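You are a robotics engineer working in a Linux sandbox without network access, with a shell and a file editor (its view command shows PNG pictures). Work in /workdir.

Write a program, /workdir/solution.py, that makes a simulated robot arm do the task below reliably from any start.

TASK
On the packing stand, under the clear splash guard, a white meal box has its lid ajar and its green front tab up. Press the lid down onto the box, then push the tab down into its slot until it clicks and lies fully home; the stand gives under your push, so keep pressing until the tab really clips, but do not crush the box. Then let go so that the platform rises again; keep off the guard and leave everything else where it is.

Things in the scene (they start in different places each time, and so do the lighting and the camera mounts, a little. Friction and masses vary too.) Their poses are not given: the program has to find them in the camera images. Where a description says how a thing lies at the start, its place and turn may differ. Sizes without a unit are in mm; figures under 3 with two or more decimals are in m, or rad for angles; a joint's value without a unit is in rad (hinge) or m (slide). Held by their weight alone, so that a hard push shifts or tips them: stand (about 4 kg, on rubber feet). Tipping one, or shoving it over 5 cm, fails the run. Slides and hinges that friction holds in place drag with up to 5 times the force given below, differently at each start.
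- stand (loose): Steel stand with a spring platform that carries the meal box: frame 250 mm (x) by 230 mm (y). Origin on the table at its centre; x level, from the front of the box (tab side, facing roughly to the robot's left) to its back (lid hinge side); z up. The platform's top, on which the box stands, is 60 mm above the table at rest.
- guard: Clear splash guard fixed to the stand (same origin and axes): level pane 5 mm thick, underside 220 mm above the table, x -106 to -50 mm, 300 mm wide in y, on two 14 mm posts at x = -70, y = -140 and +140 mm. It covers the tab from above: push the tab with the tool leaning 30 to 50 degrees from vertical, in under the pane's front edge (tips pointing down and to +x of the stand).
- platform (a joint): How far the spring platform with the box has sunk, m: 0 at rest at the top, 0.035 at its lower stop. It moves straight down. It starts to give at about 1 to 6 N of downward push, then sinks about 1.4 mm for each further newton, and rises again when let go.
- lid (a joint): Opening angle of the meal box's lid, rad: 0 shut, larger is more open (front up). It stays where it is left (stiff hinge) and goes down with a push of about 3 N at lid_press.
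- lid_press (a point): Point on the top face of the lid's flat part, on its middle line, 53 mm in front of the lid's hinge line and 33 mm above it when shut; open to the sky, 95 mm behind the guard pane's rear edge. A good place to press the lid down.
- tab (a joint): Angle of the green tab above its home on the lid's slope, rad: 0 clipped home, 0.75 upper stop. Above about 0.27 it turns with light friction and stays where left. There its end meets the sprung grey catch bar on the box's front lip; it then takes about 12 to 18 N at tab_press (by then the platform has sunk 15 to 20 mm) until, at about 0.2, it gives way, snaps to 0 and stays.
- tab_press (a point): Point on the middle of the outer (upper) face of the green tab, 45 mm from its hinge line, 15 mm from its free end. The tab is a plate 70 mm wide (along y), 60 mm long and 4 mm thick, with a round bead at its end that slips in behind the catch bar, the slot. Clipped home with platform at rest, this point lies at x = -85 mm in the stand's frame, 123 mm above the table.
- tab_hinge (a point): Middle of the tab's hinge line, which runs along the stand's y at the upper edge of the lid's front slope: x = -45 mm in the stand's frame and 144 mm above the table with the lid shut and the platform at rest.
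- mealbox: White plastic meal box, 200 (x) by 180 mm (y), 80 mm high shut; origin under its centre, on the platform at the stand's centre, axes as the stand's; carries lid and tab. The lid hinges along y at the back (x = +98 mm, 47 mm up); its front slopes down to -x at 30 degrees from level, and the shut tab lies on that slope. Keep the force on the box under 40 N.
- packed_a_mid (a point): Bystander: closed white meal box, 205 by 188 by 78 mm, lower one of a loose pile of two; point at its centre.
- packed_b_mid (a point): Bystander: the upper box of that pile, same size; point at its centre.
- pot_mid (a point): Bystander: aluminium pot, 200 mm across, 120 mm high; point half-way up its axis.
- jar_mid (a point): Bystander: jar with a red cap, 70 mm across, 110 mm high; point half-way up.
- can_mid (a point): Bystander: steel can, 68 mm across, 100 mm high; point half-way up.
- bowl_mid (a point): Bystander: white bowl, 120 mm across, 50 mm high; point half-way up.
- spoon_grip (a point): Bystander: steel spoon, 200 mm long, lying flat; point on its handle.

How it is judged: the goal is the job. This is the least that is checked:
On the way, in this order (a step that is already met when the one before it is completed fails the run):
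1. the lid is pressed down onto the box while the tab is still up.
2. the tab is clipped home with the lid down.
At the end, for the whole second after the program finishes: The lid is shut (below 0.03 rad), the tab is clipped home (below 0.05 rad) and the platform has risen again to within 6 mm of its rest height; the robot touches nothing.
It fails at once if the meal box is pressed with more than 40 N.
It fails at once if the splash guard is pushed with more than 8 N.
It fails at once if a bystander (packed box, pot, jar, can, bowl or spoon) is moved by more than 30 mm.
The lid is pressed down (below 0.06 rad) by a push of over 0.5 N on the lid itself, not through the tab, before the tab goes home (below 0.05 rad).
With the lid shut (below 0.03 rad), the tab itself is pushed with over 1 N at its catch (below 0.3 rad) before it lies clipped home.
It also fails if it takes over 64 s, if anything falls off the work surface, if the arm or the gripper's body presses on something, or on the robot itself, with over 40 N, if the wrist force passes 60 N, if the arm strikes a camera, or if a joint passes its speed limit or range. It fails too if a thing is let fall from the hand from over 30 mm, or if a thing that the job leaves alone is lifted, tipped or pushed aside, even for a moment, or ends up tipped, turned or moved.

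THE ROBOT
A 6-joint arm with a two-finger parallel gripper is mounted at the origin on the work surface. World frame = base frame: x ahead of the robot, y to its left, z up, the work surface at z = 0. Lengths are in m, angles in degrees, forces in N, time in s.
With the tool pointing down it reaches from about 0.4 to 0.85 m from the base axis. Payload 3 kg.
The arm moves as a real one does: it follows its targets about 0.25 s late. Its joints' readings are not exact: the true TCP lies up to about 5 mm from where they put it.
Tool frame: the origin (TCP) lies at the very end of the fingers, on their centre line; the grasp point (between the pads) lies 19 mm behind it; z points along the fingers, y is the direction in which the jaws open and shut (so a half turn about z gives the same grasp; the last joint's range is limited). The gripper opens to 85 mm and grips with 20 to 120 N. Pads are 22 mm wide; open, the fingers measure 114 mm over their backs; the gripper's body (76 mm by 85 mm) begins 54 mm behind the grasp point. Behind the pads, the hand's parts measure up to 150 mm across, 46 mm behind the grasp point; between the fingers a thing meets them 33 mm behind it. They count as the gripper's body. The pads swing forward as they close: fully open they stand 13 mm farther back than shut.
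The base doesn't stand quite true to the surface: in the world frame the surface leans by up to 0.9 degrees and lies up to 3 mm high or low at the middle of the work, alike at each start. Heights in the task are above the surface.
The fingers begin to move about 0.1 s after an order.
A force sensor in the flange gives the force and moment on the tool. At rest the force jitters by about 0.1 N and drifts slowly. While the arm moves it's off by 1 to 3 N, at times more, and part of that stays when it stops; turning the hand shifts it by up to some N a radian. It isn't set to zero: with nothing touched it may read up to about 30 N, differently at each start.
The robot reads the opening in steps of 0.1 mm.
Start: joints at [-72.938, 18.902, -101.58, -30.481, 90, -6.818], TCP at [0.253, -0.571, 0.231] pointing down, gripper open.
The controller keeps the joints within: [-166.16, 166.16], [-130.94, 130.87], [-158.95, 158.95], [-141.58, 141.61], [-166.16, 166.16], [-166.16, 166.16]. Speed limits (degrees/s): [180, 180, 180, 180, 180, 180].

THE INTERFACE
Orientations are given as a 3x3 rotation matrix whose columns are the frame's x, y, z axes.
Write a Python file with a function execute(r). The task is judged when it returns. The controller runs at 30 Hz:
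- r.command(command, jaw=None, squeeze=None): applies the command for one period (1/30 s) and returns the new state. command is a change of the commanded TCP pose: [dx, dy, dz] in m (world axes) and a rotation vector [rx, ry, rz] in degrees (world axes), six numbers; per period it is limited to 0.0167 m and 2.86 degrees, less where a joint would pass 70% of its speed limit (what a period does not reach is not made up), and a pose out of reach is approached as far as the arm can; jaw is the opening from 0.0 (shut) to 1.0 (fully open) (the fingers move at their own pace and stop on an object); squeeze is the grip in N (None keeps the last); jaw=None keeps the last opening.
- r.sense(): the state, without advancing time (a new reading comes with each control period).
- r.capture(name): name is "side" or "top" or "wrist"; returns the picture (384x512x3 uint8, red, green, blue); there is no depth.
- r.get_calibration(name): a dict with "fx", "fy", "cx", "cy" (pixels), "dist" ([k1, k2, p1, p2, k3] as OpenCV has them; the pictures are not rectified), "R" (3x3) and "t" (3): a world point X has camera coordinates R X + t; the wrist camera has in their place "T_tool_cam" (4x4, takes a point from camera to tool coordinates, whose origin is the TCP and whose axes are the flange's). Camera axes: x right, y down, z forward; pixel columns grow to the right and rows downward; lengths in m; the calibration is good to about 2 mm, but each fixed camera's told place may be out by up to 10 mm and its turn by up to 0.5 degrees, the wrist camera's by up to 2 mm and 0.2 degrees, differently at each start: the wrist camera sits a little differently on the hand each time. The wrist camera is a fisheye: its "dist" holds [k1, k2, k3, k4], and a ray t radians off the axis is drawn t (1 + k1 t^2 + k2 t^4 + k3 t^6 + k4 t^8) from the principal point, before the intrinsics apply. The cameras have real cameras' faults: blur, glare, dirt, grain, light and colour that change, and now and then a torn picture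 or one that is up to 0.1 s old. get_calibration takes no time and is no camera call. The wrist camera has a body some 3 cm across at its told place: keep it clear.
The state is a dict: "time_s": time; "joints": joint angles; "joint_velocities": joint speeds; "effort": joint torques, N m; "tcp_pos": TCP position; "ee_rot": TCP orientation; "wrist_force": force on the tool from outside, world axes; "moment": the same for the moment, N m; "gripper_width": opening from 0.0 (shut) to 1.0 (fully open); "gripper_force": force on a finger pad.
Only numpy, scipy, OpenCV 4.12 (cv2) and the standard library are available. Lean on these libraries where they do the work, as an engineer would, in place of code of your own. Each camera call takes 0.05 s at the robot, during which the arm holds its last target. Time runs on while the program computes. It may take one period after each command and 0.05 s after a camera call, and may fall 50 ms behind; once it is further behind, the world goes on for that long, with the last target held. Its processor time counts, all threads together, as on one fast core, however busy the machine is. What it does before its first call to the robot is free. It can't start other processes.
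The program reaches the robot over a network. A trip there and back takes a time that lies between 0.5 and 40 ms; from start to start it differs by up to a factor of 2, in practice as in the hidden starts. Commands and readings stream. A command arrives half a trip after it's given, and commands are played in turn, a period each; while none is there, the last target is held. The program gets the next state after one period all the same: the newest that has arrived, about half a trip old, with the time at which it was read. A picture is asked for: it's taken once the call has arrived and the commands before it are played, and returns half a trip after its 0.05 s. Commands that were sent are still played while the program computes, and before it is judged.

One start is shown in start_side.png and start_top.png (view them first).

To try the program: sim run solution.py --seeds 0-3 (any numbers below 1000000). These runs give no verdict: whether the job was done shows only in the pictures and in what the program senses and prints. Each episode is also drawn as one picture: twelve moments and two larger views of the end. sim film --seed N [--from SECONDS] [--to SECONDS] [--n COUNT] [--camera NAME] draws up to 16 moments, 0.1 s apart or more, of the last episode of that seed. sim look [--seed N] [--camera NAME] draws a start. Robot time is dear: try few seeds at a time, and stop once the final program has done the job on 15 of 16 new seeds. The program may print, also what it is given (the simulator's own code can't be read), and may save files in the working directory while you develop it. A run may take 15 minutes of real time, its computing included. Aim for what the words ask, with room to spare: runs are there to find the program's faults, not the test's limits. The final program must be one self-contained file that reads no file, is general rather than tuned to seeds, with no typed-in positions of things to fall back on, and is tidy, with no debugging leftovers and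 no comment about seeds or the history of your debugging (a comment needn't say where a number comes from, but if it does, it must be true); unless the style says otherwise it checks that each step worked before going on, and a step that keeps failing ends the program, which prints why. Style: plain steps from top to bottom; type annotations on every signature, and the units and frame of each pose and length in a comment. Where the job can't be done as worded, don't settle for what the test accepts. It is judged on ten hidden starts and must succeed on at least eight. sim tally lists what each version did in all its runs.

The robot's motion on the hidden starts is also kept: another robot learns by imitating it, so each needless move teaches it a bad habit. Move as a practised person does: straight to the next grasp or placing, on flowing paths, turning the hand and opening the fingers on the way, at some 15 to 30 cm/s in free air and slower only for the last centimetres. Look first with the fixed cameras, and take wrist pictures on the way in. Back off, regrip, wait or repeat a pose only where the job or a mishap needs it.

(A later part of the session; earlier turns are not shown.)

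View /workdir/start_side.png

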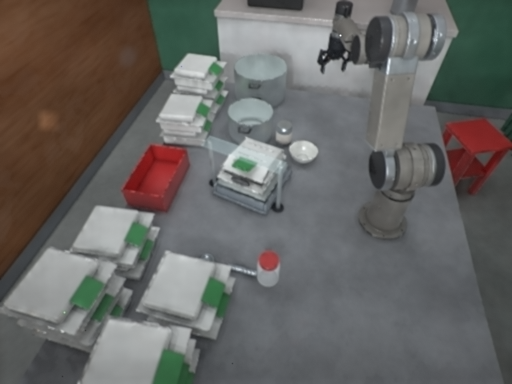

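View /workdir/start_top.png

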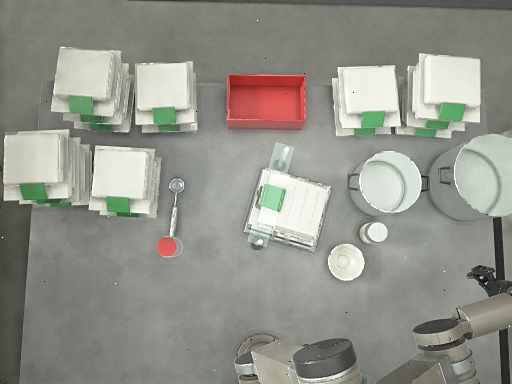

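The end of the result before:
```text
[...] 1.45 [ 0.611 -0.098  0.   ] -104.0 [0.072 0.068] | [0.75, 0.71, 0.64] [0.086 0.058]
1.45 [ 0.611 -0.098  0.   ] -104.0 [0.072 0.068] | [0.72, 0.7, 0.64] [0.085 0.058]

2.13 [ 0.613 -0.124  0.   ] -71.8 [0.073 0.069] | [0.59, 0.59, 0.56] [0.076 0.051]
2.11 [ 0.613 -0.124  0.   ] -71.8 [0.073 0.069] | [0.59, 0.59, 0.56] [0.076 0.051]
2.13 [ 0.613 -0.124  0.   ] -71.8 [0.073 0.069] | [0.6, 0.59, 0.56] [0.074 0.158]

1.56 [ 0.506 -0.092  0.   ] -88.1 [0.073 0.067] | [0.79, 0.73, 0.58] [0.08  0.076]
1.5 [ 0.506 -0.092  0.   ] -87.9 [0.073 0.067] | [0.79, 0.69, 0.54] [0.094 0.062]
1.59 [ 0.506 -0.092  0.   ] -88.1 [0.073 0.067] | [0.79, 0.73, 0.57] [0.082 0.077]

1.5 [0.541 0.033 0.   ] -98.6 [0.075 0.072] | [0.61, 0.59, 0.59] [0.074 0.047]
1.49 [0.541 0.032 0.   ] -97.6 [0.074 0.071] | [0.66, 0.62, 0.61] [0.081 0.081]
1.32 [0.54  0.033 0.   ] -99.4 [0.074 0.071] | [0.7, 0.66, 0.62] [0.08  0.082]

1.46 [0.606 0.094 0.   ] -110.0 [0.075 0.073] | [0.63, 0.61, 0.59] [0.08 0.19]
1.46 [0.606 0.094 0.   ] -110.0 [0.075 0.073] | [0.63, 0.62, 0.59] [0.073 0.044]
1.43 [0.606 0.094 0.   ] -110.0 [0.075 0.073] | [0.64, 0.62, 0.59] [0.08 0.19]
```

```bash
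cd /workdir; cat > motion.py <<'E'
from scipy.interpolate import BSpline
def tool_rotation(yaw,lean):
    return Rotation.from_euler('ZYX',[yaw,-lean,np.pi])
class Arm:
    def __init__(s,r):
        s.r=r; s.state=r.sense(); R=s.state['ee_rot']
        s.pose=np.r_[s.state['tcp_pos'],np.arctan2(R[1,0],R[0,0]),0.]
    def step(s,pose):
        turn=(tool_rotation(*pose[3:])*tool_rotation(*s.pose[3:]).inv()).as_rotvec(degrees=True)
        s.state=s.r.command(np.r_[pose[:3]-s.pose[:3],turn],jaw=0.03,squeeze=40)
        s.pose=pose.copy()
    def path(s,pts,v=0.28,v0=0.,v1=0.,acc=0.7):
        c=np.vstack([s.pose,pts]);k=min(3,len(c)-1)
        t=np.r_[[0]*k,np.linspace(0,1,len(c)-k+1),[1]*k]
        P=BSpline(t,c,k)(np.linspace(0,1,200))
        d=np.diff(P*[1,1,1,.15,.15],axis=0);ds=np.linalg.norm(d,axis=1)+1e-9
        kap=np.linalg.norm(np.diff(d/ds[:,None],axis=0),axis=1)/ds[1:]
        V=np.r_[v0,np.minimum(v,np.sqrt(acc/(kap+1e-6))),v1]
        for i in range(1,200): V[i]=min(V[i],np.sqrt(V[i-1]**2+2*acc*ds[i-1]))
        for i in range(198,-1,-1): V[i]=min(V[i],np.sqrt(V[i+1]**2+2*acc*ds[i]))
        T=np.r_[0,np.cumsum(2*ds/(V[1:]+V[:-1]))]
        return PchipInterpolator(T,P)(np.linspace(0,T[-1],int(np.ceil(T[-1]/DT))+1)[1:])
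    def go(s,*a,**k):
        for p in s.path(*a,**k): s.step(p)
    def hold(s,n):
        for _ in range(n): s.step(s.pose)
E
cat > rec.py <<'E'

class _Rec:
    def __init__(s,r): s.r=r; s.log=[]; s.pics=[]; s.cal={n:r.get_calibration(n) for n in('top','side','wrist')}; s.notes={}
    def command(s,c,**k):
        st=s.r.command(c,**k); s.log.append((np.array(c),st)); return st
    def sense(s): return s.r.sense()
    def get_calibration(s,n): return s.r.get_calibration(n)
    def capture(s,n):
        a=s.r.sense(); im=s.r.capture(n); s.pics.append((n,im,a,s.r.sense(),len(s.log))); return im
_ex=execute
def execute(r):
    import pickle,os,time
    R=_Rec(r)
    try: _ex(R)
    finally:
        f=f'/workdir/data/r_{time.time_ns()}.pkl'
        pickle.dump(dict(log=R.log,pics=R.pics,cal=R.cal,notes=R.notes),open(f,'wb')); print(f)
E
cat > ex1_main.py <<'E'
def execute(r):
    arm=Arm(r)
    _,o,yaw,_=cands(r.capture('top'),r.get_calibration('top'))[0]
    r.capture('side')
    r.notes.update(o=o,yaw=yaw)
    def P(x,z,lean=0.): return np.r_[o+Rz(yaw)@[x/1e3,0,z/1e3],yaw,np.radians(lean)]
    arm.go([P(90,270),P(42,255),P(42,180)],v1=0.04)
    F=[]
    for i in range(150):
        arm.step(arm.pose-[0,0,0.03*DT,0,0]); F.append(arm.state['wrist_force'][2])
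        if i>8 and F[-1]-np.mean(F[5:9])>18: break
    arm.hold(12)
    r.capture('side')
    arm.go([P(42,200),P(30,275,5),P(-70,275,30),P(-150,270,48),P(-165,220,48)])
    r.capture('wrist')
    arm.hold(6); r.capture('wrist')
    arm.hold(15); r.capture('wrist'); r.capture('side'); r.capture('top')
E
cat core.py motion.py ex1_main.py rec.py > ex1.py; sim run ex1.py --seeds 0-2
```

```text
seed 0: ran (9.72 s)
  peaks (forces smoothed over 0.04 s; joint_speed as a share of its limit): {'wrist_N': 31.25, 'joint_speed': 0.33}
  printed:
    /workdir/data/r_1799215968858127071.pkl
seed 1: ran (10.27 s)
  peaks (forces smoothed over 0.04 s; joint_speed as a share of its limit): {'wrist_N': 27.16, 'joint_speed': 0.37}
  printed:
    /workdir/data/r_1799215970300917791.pkl
seed 2: ran (9.87 s)
  peaks (forces smoothed over 0.04 s; joint_speed as a share of its limit): {'wrist_N': 31.57, 'joint_speed': 0.35}
  printed:
    /workdir/data/r_1799215970689878521.pkl
seed 0 drawn, picture: /workdir/pics/film_11_0.png
seed 1 drawn, picture: /workdir/pics/film_11_1.png
seed 2 drawn, picture: /workdir/pics/film_11_2.png
3 run
```

View /workdir/pics/film_11_0.png

```bash
cd /workdir; python3 -c "import matplotlib" ; cat > v4.py <<'E'
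import pickle,glob,cv2,numpy as np
np.set_printoptions(precision=1,suppress=True,linewidth=150)
T=[]
for f in sorted(glob.glob('data/r_*')):
    d=pickle.load(open(f,'rb'))
    cmd=np.cumsum([c[:3] for c,_ in d['log']],0)+d['pics'][0][2]['tcp_pos']
    n=d['pics'][2][4]
    F0=d['log'][0][1]['wrist_force']
    print(f)
    for i in list(range(0,n-70,10))+list(range(n-70,n+20,2))+list(range(n+20,len(cmd),8)):
        s=d['log'][i][1];print(i,round(s['time_s'],3),cmd[i]*1e3,s['tcp_pos']*1e3,s['wrist_force']-F0,round(s['gripper_width'],3))
    T.append(np.hstack([p[1][...,::-1] for p in d['pics'] if p[0]=='wrist']))
    print([(p[0],round(p[2]['time_s'],3),round(p[3]['time_s'],3)) for p in d['pics']])
cv2.imwrite('pics/w.png',np.vstack(T))
E
python3 v4.py
```

View /workdir/pics/w.png

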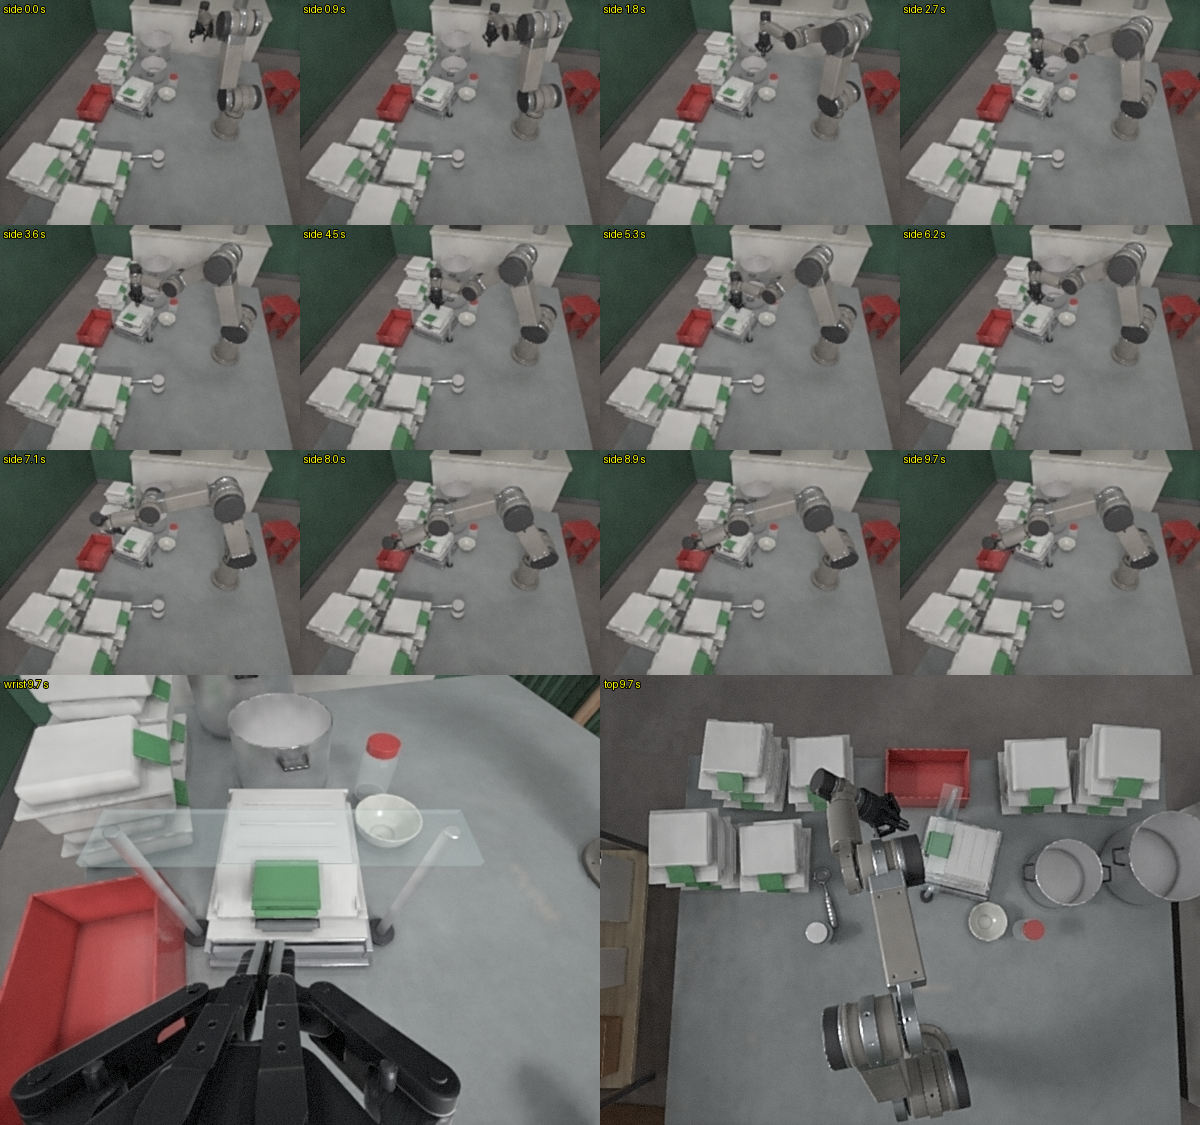

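```text
data/r_1799215968858127071.pkl
0 0.167 [ 253.3 -570.9  230.8] [ 253.  -571.2  230.7] [0. 0. 0.] 1.0
10 0.5 [ 282.5 -537.3  234.2] [ 256.9 -566.6  232. ] [-0.7 -0.7  0. ] 0.603
20 0.833 [ 341.2 -469.4  240.5] [ 296.9 -521.3  236. ] [-1.6 -1.   0.4] 0.032
30 1.167 [ 399.7 -400.5  246.2] [ 354.6 -456.1  242.7] [ 1.5 -0.5 -1.1] 0.031
40 1.5 [ 457.7 -330.9  250.4] [ 414.  -388.6  249.7] [ 2.2  0.7 -0.4] 0.031
50 1.833 [ 514.7 -260.4  251.7] [ 469.3 -316.5  250.8] [ 2.4 -0.9 -0.7] 0.031
60 2.167 [ 569.6 -188.4  244.1] [ 526.  -246.2  253.5] [ 2.6 -1.8 -0.6] 0.031
70 2.5 [ 600.1 -141.9  207.3] [ 575.2 -176.3  237.5] [ 3.9 -1.4 -0.2] 0.031
80 2.833 [ 601.5 -138.5  177. ] [ 599.6 -144.6  202.7] [ 4.6 -1.6 -0.4] 0.031
88 3.1 [ 601.5 -138.5  169. ] [ 601.5 -139.9  181.1] [ 4.7 -1.8  0.1] 0.031
90 3.167 [ 601.5 -138.5  167. ] [ 601.6 -139.5  177.8] [ 4.  -2.4 -0.7] 0.031
92 3.233 [ 601.5 -138.5  165. ] [ 601.6 -139.2  174.9] [ 4.5 -2.9 -0.3] 0.031
94 3.3 [ 601.5 -138.5  163. ] [ 601.6 -139.1  172.3] [ 4.  -2.5 -0.4] 0.031
96 3.367 [ 601.5 -138.5  161. ] [ 601.5 -138.9  169.9] [ 3.8 -3.5  0. ] 0.031
98 3.433 [ 601.5 -138.5  159. ] [ 601.6 -138.9  167.7] [ 3.8 -2.4  0.1] 0.031
100 3.5 [ 601.5 -138.5  157. ] [ 601.5 -138.8  165.5] [ 4.2 -1.7 -0.1] 0.031
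102 3.567 [ 601.5 -138.5  155. ] [ 601.5 -138.9  163.5] [ 4. -3. -0.] 0.031
104 3.633 [ 601.5 -138.5  153. ] [ 601.6 -138.8  161.4] [ 3.9 -3.  -1.1] 0.031
106 3.7 [ 601.5 -138.5  151. ] [ 601.5 -138.8  159.4] [ 4.1 -2.5 -0. ] 0.031
108 3.767 [ 601.5 -138.5  149. ] [ 601.5 -138.8  157.3] [ 4.2 -2.8  0.1] 0.031
110 3.833 [ 601.5 -138.5  147. ] [ 601.5 -138.8  155.3] [ 4.4 -2.9  0.4] 0.031
112 3.9 [ 601.5 -138.5  145. ] [ 601.5 -138.8  153.3] [ 4.3 -2.8 -0.5] 0.031
114 3.967 [ 601.5 -138.5  143. ] [ 601.5 -138.8  151.3] [ 3.8 -2.4 -0.3] 0.031
116 4.033 [ 601.5 -138.5  141. ] [ 601.5 -138.8  149.3] [ 3.7 -1.9  0.4] 0.031
118 4.1 [ 601.5 -138.5  139. ] [ 601.5 -138.8  147.3] [ 4.2 -2.7 -0. ] 0.031
120 4.167 [ 601.5 -138.5  137. ] [ 601.7 -138.9  145.5] [ 0.5 -1.4  5.8] 0.031
122 4.233 [ 601.5 -138.5  135. ] [ 601.7 -138.8  143.7] [ 0.  -1.5  7.2] 0.031
124 4.3 [ 601.5 -138.5  133. ] [ 601.8 -138.9  141.8] [-1.  -0.4  8.2] 0.031
126 4.367 [ 601.5 -138.5  131. ] [ 601.8 -138.9  139.9] [-3.   0.1  9. ] 0.031
128 4.433 [ 601.5 -138.5  129. ] [ 601.9 -138.9  137.9] [-3.   2.4 10.9] 0.031
130 4.5 [ 601.5 -138.5  127. ] [ 601.9 -138.8  136. ] [-2.9  3.9 12.3] 0.031
132 4.567 [ 601.5 -138.5  125. ] [ 601.9 -138.8  134.1] [-3.1  6.5 13.1] 0.031
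134 4.633 [ 601.5 -138.5  123. ] [ 602.  -138.5  132.2] [-3.7  8.1 14. ] 0.031
136 4.7 [ 601.5 -138.5  121. ] [ 602.1 -138.1  130.2] [-4.2  9.4 15.3] 0.031
138 4.767 [ 601.5 -138.5  119. ] [ 602.3 -137.5  128.2] [-2.8  8.8 14.5] 0.031
140 4.833 [ 601.5 -138.5  117. ] [ 602.5 -137.3  126.4] [-2.1  9.9 15.2] 0.031
142 4.9 [ 601.5 -138.5  115. ] [ 602.6 -137.   124.4] [-1.7 13.  16.4] 0.031
144 4.967 [ 601.5 -138.5  113. ] [ 602.7 -136.7  122.5] [-3.3 14.5 17.9] 0.031
146 5.033 [ 601.5 -138.5  112. ] [ 602.8 -136.7  120.6] [-4.1 14.1 19.1] 0.031
148 5.1 [ 601.5 -138.5  112. ] [ 602.8 -136.6  118.6] [-5.9 14.6 19.9] 0.031
150 5.167 [ 601.5 -138.5  112. ] [ 602.8 -136.6  117. ] [-6.5 13.6 21.2] 0.031
152 5.233 [ 601.5 -138.5  112. ] [ 602.9 -136.6  115.9] [-6.3 14.5 22.4] 0.031
154 5.3 [ 601.5 -138.5  112. ] [ 602.9 -136.6  115.1] [-6.4 15.1 22.2] 0.031
156 5.367 [ 601.5 -138.5  112. ] [ 602.9 -136.6  114.6] [-6.9 15.3 22.9] 0.031
158 5.5 [ 601.5 -138.5  112.5] [ 602.9 -136.6  114.2] [-7.5 15.  22.8] 0.031
160 5.567 [ 601.5 -138.5  115.6] [ 602.9 -136.7  114.1] [-7.4 14.9 23. ] 0.031
162 5.633 [ 601.5 -138.5  121.6] [ 602.9 -136.6  114.1] [-7.5 15.1 23.2] 0.031
164 5.7 [ 601.5 -138.4  130.7] [ 602.9 -136.6  114.1] [-7.6 15.3 23. ] 0.031
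166 5.767 [ 601.6 -138.2  143. ] [ 602.7 -136.6  114.7] [-0.9 12.8 21.1] 0.031
168 5.833 [ 601.7 -137.8  158.3] [ 602.1 -136.4  118.1] [21.8  3.5 17.2] 0.031
170 5.9 [ 601.9 -136.9  176.3] [ 601.9 -136.4  124.7] [18.  -0.7 13.9] 0.031
172 5.967 [ 602.3 -135.3  194.6] [ 601.3 -136.4  133.2] [13.4 -2.8  8.3] 0.031
174 6.033 [ 602.9 -132.7  212.8] [ 600.1 -136.3  143.7] [ 4.6 -2.7 -0.8] 0.031
176 6.1 [ 603.9 -128.7  229.8] [ 600.  -135.7  156.9] [ 4.3 -1.7 -0.2] 0.031
178 6.167 [ 605.3 -123.3  243. ] [ 600.9 -134.6  172.7] [ 3.6 -3.5  0.4] 0.031
186 6.433 [615.3 -82.6 271.4] [ 605.7 -119.6  230.5] [ 3.3 -3.5 -1.3] 0.031
194 6.7 [630.3 -22.  273.6] [615.8 -78.5 262.4] [ 6.2 -3.6  0.1] 0.031
202 6.967 [644.5  35.3 260. ] [630.2 -21.3 267.4] [ 3.8 -4.  -3. ] 0.031
210 7.233 [650.7  60.5 225.8] [643.3  32.  252. ] [ 3.9 -2.4 -4.9] 0.031
218 7.575 [651.2  62.4 220. ] [649.9  59.1 223.8] [ 3.9 -4.5 -5.6] 0.031
226 7.908 [651.2  62.4 220. ] [651.1  62.  220.7] [ 3.8 -4.9 -4.6] 0.031
234 8.175 [651.2  62.4 220. ] [651.2  62.1 220.5] [ 4.  -4.9 -4.6] 0.031
[('top', 0.0, 0.058), ('side', 0.058, 0.133), ('side', 5.4, 5.467), ('wrist', 7.367, 7.442), ('wrist', 7.642, 7.708), ('wrist', 8.208, 8.283), ('side', 8.283, 8.35), ('top', 8.35, 8.417)]
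data/r_1799215970300917791.pkl
0 0.167 [ 253.3 -570.8  230.8] [ 253.  -571.2  230.7] [0. 0. 0.] 1.0
10 0.5 [ 275.8 -531.1  233.4] [ 255.1 -565.4  231.2] [-0.5  0.   0.7] 0.619
20 0.833 [ 320.8 -451.3  238.5] [ 286.3 -513.5  235.3] [-1.  -0.7  0.3] 0.034
30 1.167 [ 365.7 -370.7  243.2] [ 330.5 -436.2  240.3] [-1.7 -0.8 -1.4] 0.031
40 1.5 [ 410.1 -289.9  247.3] [ 376.3 -357.3  246.5] [-0.7 -0.6 -0.5] 0.031
50 1.833 [ 454.  -208.7  250.4] [ 421.3 -276.7  250.9] [-0.9 -0.2  2. ] 0.031
60 2.167 [ 497.1 -127.1  251.8] [ 462.3 -193.7  251.4] [-0.3  0.2 -2. ] 0.031
70 2.5 [538.9 -44.7 249.2] [ 504.9 -112.3  254.1] [-0.7 -0.1  0.1] 0.031
80 2.833 [576.   35.8 232.2] [544.  -29.9 247.8] [-1.5 -0.9  0.6] 0.031
90 3.167 [585.4  63.3 187.4] [574.6  40.  224.3] [-1.8 -0.4  0.6] 0.031
100 3.5 [585.4  63.4 173. ] [585.5  60.9 191.1] [-1.8 -0.4 -0.9] 0.031
103 3.6 [585.4  63.4 170. ] [585.6  62.1 183.8] [-1.5 -1.1 -1.1] 0.031
105 3.667 [585.4  63.4 168. ] [585.6  62.6 180. ] [-2.2 -0.6 -0.2] 0.031
107 3.733 [585.4  63.4 166. ] [585.6  62.8 176.8] [-1.5 -0.5 -0.4] 0.031
109 3.8 [585.4  63.4 164. ] [585.5  62.9 174. ] [-1.3 -0.5 -0.1] 0.031
111 3.867 [585.4  63.4 162. ] [585.5  63.  171.5] [-2.1 -0.7 -0.2] 0.031
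113 3.933 [585.4  63.4 160. ] [585.4  63.1 169.1] [-2.  -0.6 -0.3] 0.031
115 4.0 [585.4  63.4 158. ] [585.4  63.1 166.9] [-2.1 -0.5 -0.4] 0.031
117 4.067 [585.4  63.4 156. ] [585.4  63.2 164.8] [-1.4  0.   0.1] 0.031
119 4.133 [585.4  63.4 154. ] [585.4  63.2 162.7] [-1.5 -1.   0.1] 0.031
121 4.2 [585.4  63.4 152. ] [585.4  63.1 160.6] [-1.9 -1.5  0.1] 0.031
123 4.267 [585.4  63.4 150. ] [585.4  63.2 158.6] [-1.6 -0.9  0.4] 0.031
125 4.333 [585.4  63.4 148. ] [585.4  63.2 156.6] [-2.2 -0.9  0.5] 0.031
127 4.4 [585.4  63.4 146. ] [585.4  63.2 154.6] [-2.  -0.8  0.6] 0.031
129 4.467 [585.4  63.4 144. ] [585.4  63.2 152.5] [-1.8 -1.  -0.1] 0.031
131 4.533 [585.4  63.4 142. ] [585.4  63.2 150.5] [-1.6 -0.7  0. ] 0.031
133 4.6 [585.4  63.4 140. ] [585.4  63.2 148.5] [-1.4 -1.1  0.7] 0.031
135 4.667 [585.4  63.4 138. ] [585.6  63.2 146.9] [-6.5  1.9  6.5] 0.031
137 4.733 [585.4  63.4 136. ] [585.6  63.3 145. ] [-6.3  4.   7.7] 0.031
139 4.8 [585.4  63.4 134. ] [585.7  63.3 143.1] [-5.5  5.5  8.7] 0.031
141 4.867 [585.4  63.4 132. ] [585.9  63.3 141.3] [-4.5  6.1  9. ] 0.031
143 4.933 [585.4  63.4 130. ] [586.   63.6 139.5] [-5.   6.7  8.7] 0.031
145 5.0 [585.4  63.4 128. ] [586.   64.  137.5] [-4.7  7.5  9.4] 0.031
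147 5.067 [585.4  63.4 126. ] [586.   64.3 135.5] [-4.   7.6  9.3] 0.031
149 5.133 [585.4  63.4 124. ] [586.1  64.6 133.6] [-3.8  9.9 11.1] 0.031
151 5.2 [585.4  63.4 122. ] [586.1  64.6 131.7] [-5.5  8.9 12. ] 0.031
153 5.267 [585.4  63.4 120. ] [586.1  64.6 129.7] [-6.6  9.  12.7] 0.031
155 5.333 [585.4  63.4 118. ] [586.2  64.6 127.8] [-8.2  8.6 14.4] 0.031
157 5.4 [585.4  63.4 116. ] [586.2  64.6 125.9] [-8.8  7.8 16. ] 0.031
159 5.467 [585.4  63.4 114. ] [586.2  64.6 124. ] [-10.2   8.2  17.3] 0.031
161 5.533 [585.4  63.4 113. ] [586.3  64.6 122. ] [-10.4   8.5  18.9] 0.031
163 5.6 [585.4  63.4 113. ] [586.3  64.6 120.2] [-12.7   8.8  19.4] 0.031
165 5.667 [585.4  63.4 113. ] [586.3  64.6 118.5] [-12.8   7.9  20.6] 0.031
167 5.733 [585.4  63.4 113. ] [586.3  64.6 117.2] [-13.3   8.5  21.8] 0.031
169 5.8 [585.4  63.4 113. ] [586.3  64.6 116.5] [-13.3   7.8  22.1] 0.031
171 5.867 [585.4  63.4 113. ] [586.4  64.6 116. ] [-13.6   7.9  22.4] 0.031
173 6.008 [585.4  63.4 113.5] [586.4  64.6 115.5] [-14.7   8.1  22.6] 0.031
175 6.075 [585.4  63.5 116.5] [586.4  64.6 115.4] [-14.5   8.   22.9] 0.031
177 6.142 [585.4  63.5 122.5] [586.4  64.6 115.4] [-14.7   8.1  22.8] 0.031
179 6.208 [585.4  63.6 131.7] [586.4  64.6 115.4] [-14.5   8.1  23. ] 0.031
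181 6.275 [585.4  63.8 143.9] [586.2  64.6 115.9] [-9.2  8.1 21.4] 0.031
183 6.342 [585.4  64.2 159.1] [585.6  64.6 119. ] [14.3  6.6 16.7] 0.031
185 6.408 [585.3  65.2 177. ] [585.3  64.5 125.2] [11.1  2.9 14.5] 0.031
187 6.475 [585.3  66.8 195.4] [584.4  64.5 133.1] [ 6.4 -1.   6.4] 0.031
189 6.542 [585.2  69.5 213.5] [583.4  64.5 143.3] [-1.8  0.  -1. ] 0.031
191 6.608 [585.2  73.8 230.3] [583.   65.2 156.3] [-2.3 -0.9 -1.9] 0.031
193 6.675 [585.1  79.4 243.4] [583.7  66.6 171.9] [-2.5 -2.2 -0.3] 0.031
201 6.942 [584.2 121.5 271.5] [584.5  82.2 229.8] [-2.5 -0.3  1.4] 0.031
209 7.208 [583.  183.7 273.6] [583.9 123.7 262.7] [-2.8  0.   1.2] 0.031
217 7.475 [581.9 242.6 259.9] [583.1 182.4 267.7] [-1.4  1.6  4.6] 0.031
225 7.742 [581.4 268.5 225.8] [582.  237.9 253.1] [-2.3  2.4  5.1] 0.031
233 8.083 [581.3 270.4 220. ] [580.8 266.7 224. ] [-2.1  4.1  2.9] 0.031
241 8.433 [581.3 270.4 220. ] [581.3 269.9 220.7] [-2.   3.9  2.6] 0.031
249 8.7 [581.3 270.4 220. ] [581.3 270.1 220.6] [-2.3  3.7  2.9] 0.031
[('top', 0.0, 0.067), ('side', 0.067, 0.133), ('side', 5.9, 5.975), ('wrist', 7.875, 7.95), ('wrist', 8.15, 8.233), ('wrist', 8.733, 8.808), ('side', 8.808, 8.883), ('top', 8.883, 8.958)]
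data/r_1799215970689878521.pkl
0 0.158 [ 253.3 -570.8  230.8] [ 253.  -571.2  230.7] [0. 0. 0.] 1.0
10 0.492 [ 278.9 -533.9  234.1] [ 256.1 -565.6  231.6] [-0.4 -1.7 -0.4] 0.603
20 0.825 [ 330.1 -459.4  240.4] [ 291.5 -516.1  236.1] [ 0.5 -0.8  1.1] 0.032
30 1.158 [ 381.2 -384.1  246. ] [ 341.9 -444.2  242.4] [-0.8 -1.4  0.5] 0.031
40 1.492 [ 431.8 -308.3  250.2] [ 394.1 -370.7  249.6] [ 1.  -1.4 -1.1] 0.031
50 1.825 [ 481.6 -231.8  251.7] [ 444.8 -294.7  253.3] [ 0.9 -1.  -0.8] 0.031
60 2.158 [ 529.6 -154.3  245.7] [ 491.3 -216.   253.1] [-0.2 -1.   0.1] 0.031
70 2.492 [560.1 -98.8 212.9] [ 535.3 -140.1  239.8] [-1.  -1.   0.1] 0.031
80 2.825 [562.3 -93.1 178. ] [ 560.2 -100.9  206.3] [-2.  -1.1 -1.4] 0.031
90 3.158 [562.3 -93.1 168. ] [562.4 -94.3 179.6] [-0.2 -1.4  0.6] 0.031
93 3.258 [562.3 -93.1 165. ] [562.4 -93.9 175. ] [-0.7 -1.7 -0.4] 0.031
95 3.325 [562.3 -93.1 163. ] [562.4 -93.7 172.5] [-0.2 -1.7  0.5] 0.031
97 3.392 [562.3 -93.1 161. ] [562.4 -93.6 170. ] [-0.1 -1.6  0.3] 0.031
99 3.458 [562.3 -93.1 159. ] [562.4 -93.6 167.8] [-0.3 -1.2  0.1] 0.031
101 3.525 [562.3 -93.1 157. ] [562.4 -93.5 165.6] [-0.1 -1.6  0.3] 0.031
103 3.592 [562.3 -93.1 155. ] [562.3 -93.5 163.5] [ 0.  -1.7  0.7] 0.031
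105 3.658 [562.3 -93.1 153. ] [562.3 -93.5 161.4] [-1.  -1.5 -0.3] 0.031
107 3.725 [562.3 -93.1 151. ] [562.3 -93.4 159.3] [-1.2 -1.6  0.4] 0.031
109 3.792 [562.3 -93.1 149. ] [562.3 -93.4 157.3] [-0.8 -1.2  0.5] 0.031
111 3.858 [562.3 -93.1 147. ] [562.3 -93.4 155.3] [-0.5 -1.5  0.9] 0.031
113 3.925 [562.3 -93.1 145. ] [562.3 -93.5 153.3] [-0.4 -0.9  0.8] 0.031
115 3.992 [562.3 -93.1 143. ] [562.3 -93.4 151.3] [-0.1 -1.  -0. ] 0.031
117 4.058 [562.3 -93.1 141. ] [562.3 -93.4 149.3] [ 0.4 -1.5 -0.4] 0.031
119 4.125 [562.3 -93.1 139. ] [562.4 -93.5 147.4] [-2.5 -1.2  2.5] 0.031
121 4.192 [562.3 -93.1 137. ] [562.4 -93.4 145.5] [-3.1 -0.1  4.6] 0.031
123 4.258 [562.3 -93.1 135. ] [562.5 -93.5 143.5] [-2.6 -0.4  5.5] 0.031
125 4.325 [562.3 -93.1 133. ] [562.5 -93.5 141.6] [-3.2 -0.1  6.3] 0.031
127 4.392 [562.3 -93.1 131. ] [562.6 -93.5 139.7] [-4.9  0.3  8.3] 0.031
129 4.458 [562.3 -93.1 129. ] [562.6 -93.5 137.8] [-6.   1.6  9.8] 0.031
131 4.525 [562.3 -93.1 127. ] [562.6 -93.5 135.8] [-7.3  1.9 11. ] 0.031
133 4.592 [562.3 -93.1 125. ] [562.6 -93.5 133.9] [-7.   4.3 11.9] 0.031
135 4.658 [562.3 -93.1 123. ] [562.7 -93.4 132. ] [-7.3  6.3 13.4] 0.031
137 4.725 [562.3 -93.1 121. ] [562.7 -93.4 130. ] [-7.   8.5 14.4] 0.031
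139 4.792 [562.3 -93.1 119. ] [562.8 -92.9 128. ] [-7.1 10.  14.7] 0.031
141 4.858 [562.3 -93.1 117. ] [563.  -92.3 126.1] [-7.3 11.5 15.1] 0.031
143 4.925 [562.3 -93.1 115. ] [563.1 -92.  124.2] [-8.2 13.1 16.3] 0.031
145 4.992 [562.3 -93.1 113. ] [563.3 -91.7 122.4] [-7.3 14.6 16.1] 0.031
147 5.058 [562.3 -93.1 111. ] [563.4 -91.4 120.3] [-5.5 15.1 16.8] 0.031
149 5.125 [562.3 -93.1 109. ] [563.6 -91.3 118.5] [-4.5 15.9 17.3] 0.031
151 5.192 [562.3 -93.1 108. ] [563.7 -91.2 116.6] [-4.9 17.3 18.3] 0.031
153 5.258 [562.3 -93.1 108. ] [563.8 -91.1 114.7] [-5.3 18.9 19.7] 0.031
155 5.325 [562.3 -93.1 108. ] [563.8 -90.9 113. ] [-5.8 19.3 20.6] 0.031
157 5.392 [562.3 -93.1 108. ] [563.8 -91.  111.9] [-7.1 19.9 21.2] 0.031
159 5.458 [562.3 -93.1 108. ] [563.8 -90.9 111.1] [-7.  19.8 21.7] 0.031
161 5.525 [562.3 -93.1 108. ] [563.9 -91.  110.7] [-7.9 19.9 22.1] 0.031
163 5.658 [562.3 -93.1 108.5] [563.8 -91.  110.2] [-7.5 20.  22.6] 0.031
165 5.725 [562.3 -93.1 111.6] [563.8 -90.9 110.1] [-7.4 20.  22.8] 0.031
167 5.792 [562.3 -93.1 117.7] [563.9 -90.9 110.1] [-7.6 20.  22.6] 0.031
169 5.858 [562.3 -93.1 127. ] [563.9 -91.  110.2] [-7.7 19.8 22.9] 0.031
171 5.925 [562.4 -92.9 139.5] [563.6 -90.9 111.1] [ 1.4 16.6 20.4] 0.031
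173 5.992 [562.5 -92.5 155. ] [562.9 -90.8 114.8] [16.7  3.4 16.1] 0.031
175 6.058 [562.6 -91.6 173.2] [562.4 -90.9 121.2] [11.3 -1.  12.6] 0.031
177 6.125 [562.9 -90.1 191.7] [561.5 -91.1 129.7] [ 5.5 -0.1  5.8] 0.031
179 6.192 [563.5 -87.7 210.1] [560.5 -91.1 140.5] [-1.3 -1.8 -0.9] 0.031
181 6.258 [564.3 -83.8 227.5] [560.6 -90.5 154.3] [-0.8 -3.4 -0.7] 0.031
183 6.325 [565.4 -78.6 241.4] [561.5 -89.5 170.3] [-0.9 -1.  -0.8] 0.031
191 6.592 [574.  -38.4 271.1] [565.7 -74.9 229.2] [-0.8 -2.5 -0.3] 0.031
199 6.858 [587.1  23.  273.6] [574.4 -34.2 262.2] [ 0.3 -1.2  2. ] 0.031
207 7.125 [599.6  81.5 260.3] [587.   23.6 267.5] [ 1.4 -0.6  1.3] 0.031
215 7.392 [605.2 107.4 225.9] [598.6  77.9 252.4] [-1.1  0.3  0.3] 0.031
223 7.725 [605.6 109.3 220. ] [604.1 105.6 224. ] [-0.5 -0.6 -0.4] 0.031
231 8.058 [605.6 109.3 220. ] [605.5 108.7 220.7] [-0.3 -0.4  1.3] 0.031
239 8.325 [605.6 109.3 220. ] [605.6 109.  220.6] [-0.4 -0.2  1. ] 0.031
[('top', 0.0, 0.058), ('side', 0.058, 0.125), ('side', 5.558, 5.625), ('wrist', 7.525, 7.592), ('wrist', 7.792, 7.858), ('wrist', 8.358, 8.425), ('side', 8.425, 8.5), ('top', 8.5, 8.567)]
Traceback (most recent call last):
  File "<string>", line 1, in <module>
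    import matplotlib
ModuleNotFoundError: No module named 'matplotlib'
```

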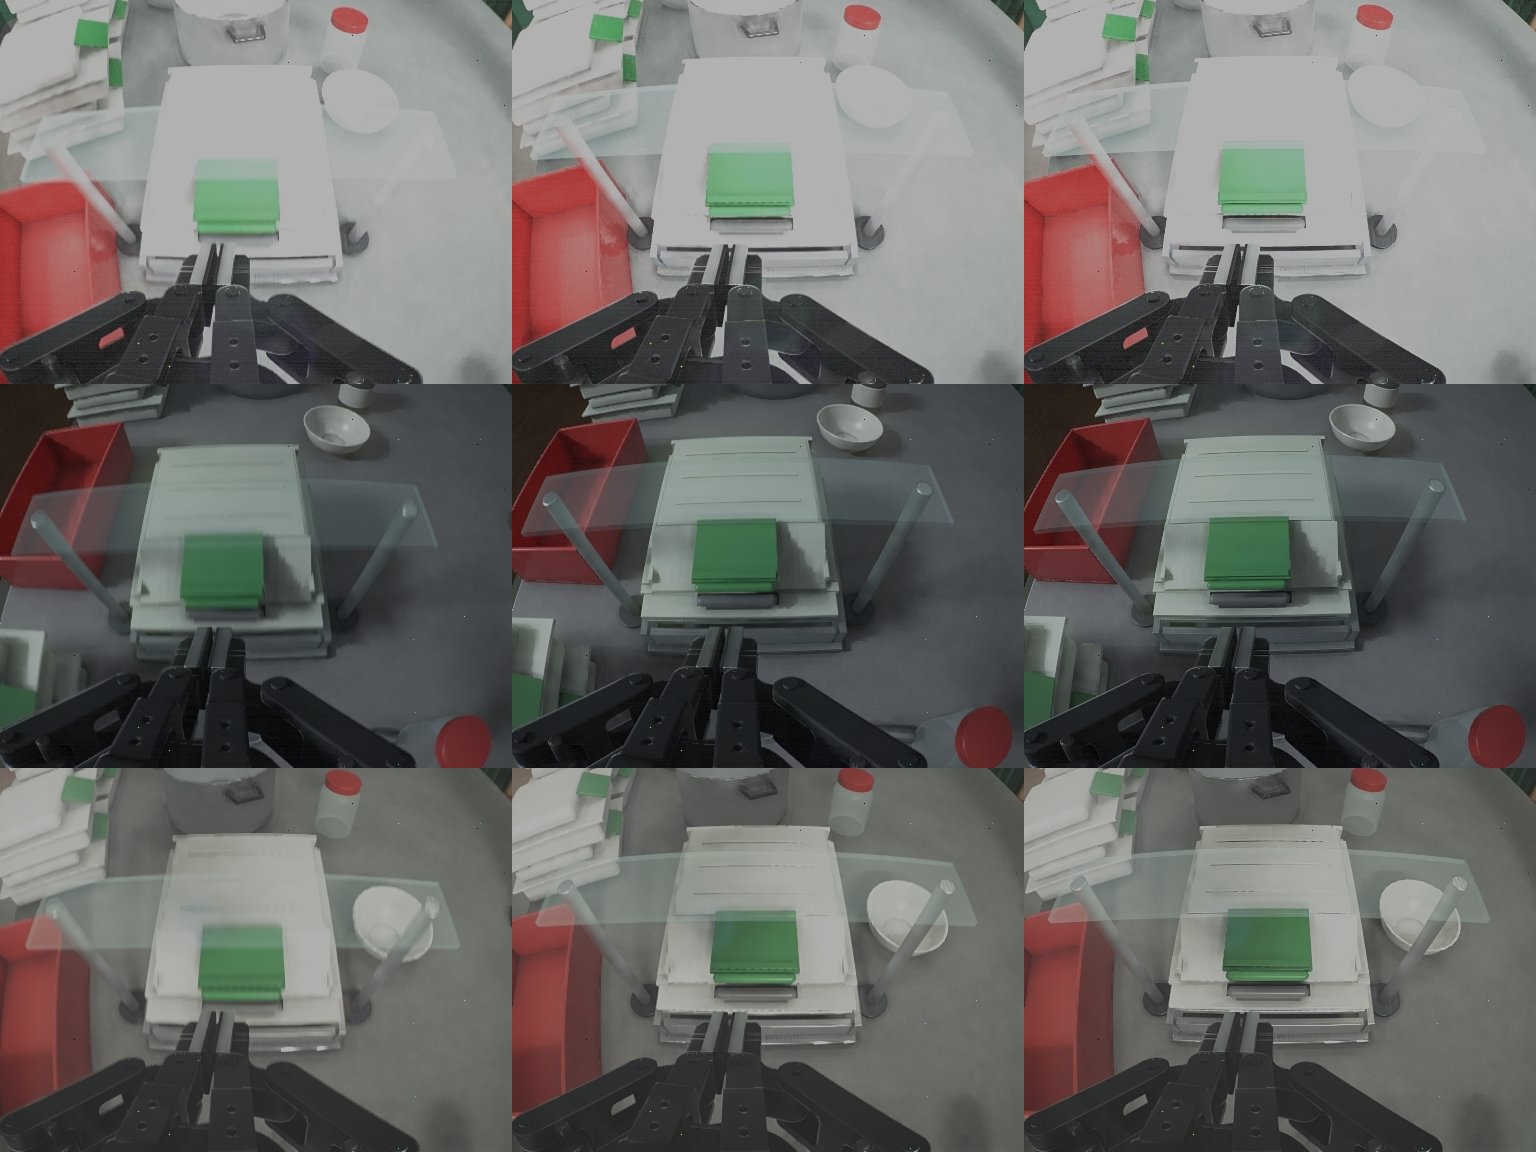

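```bash
cd /workdir; cat > v5.py <<'E'
import pickle,glob,cv2,numpy as np
T=[];G=[]
for f in sorted(glob.glob('data/r_*')):
    d=pickle.load(open(f,'rb'))
    im=[p[1] for p in d['pics'] if p[0]=='wrist'][-1][120:250,170:310]
    T.append(cv2.resize(im[...,::-1],None,fx=4.5,fy=4.5,interpolation=cv2.INTER_CUBIC))
    f=im.astype(np.float32);g=(f[...,1]-(f[...,0]+f[...,2])/2)
    G.append(cv2.cvtColor(cv2.resize(np.clip(g*3,0,255).astype(np.uint8),None,fx=4.5,fy=4.5,interpolation=cv2.INTER_CUBIC),cv2.COLOR_GRAY2BGR))
cv2.imwrite('pics/w.png',np.vstack([np.hstack(T),np.hstack(G)]))
E
python3 v5.py
```

View /workdir/pics/w.png

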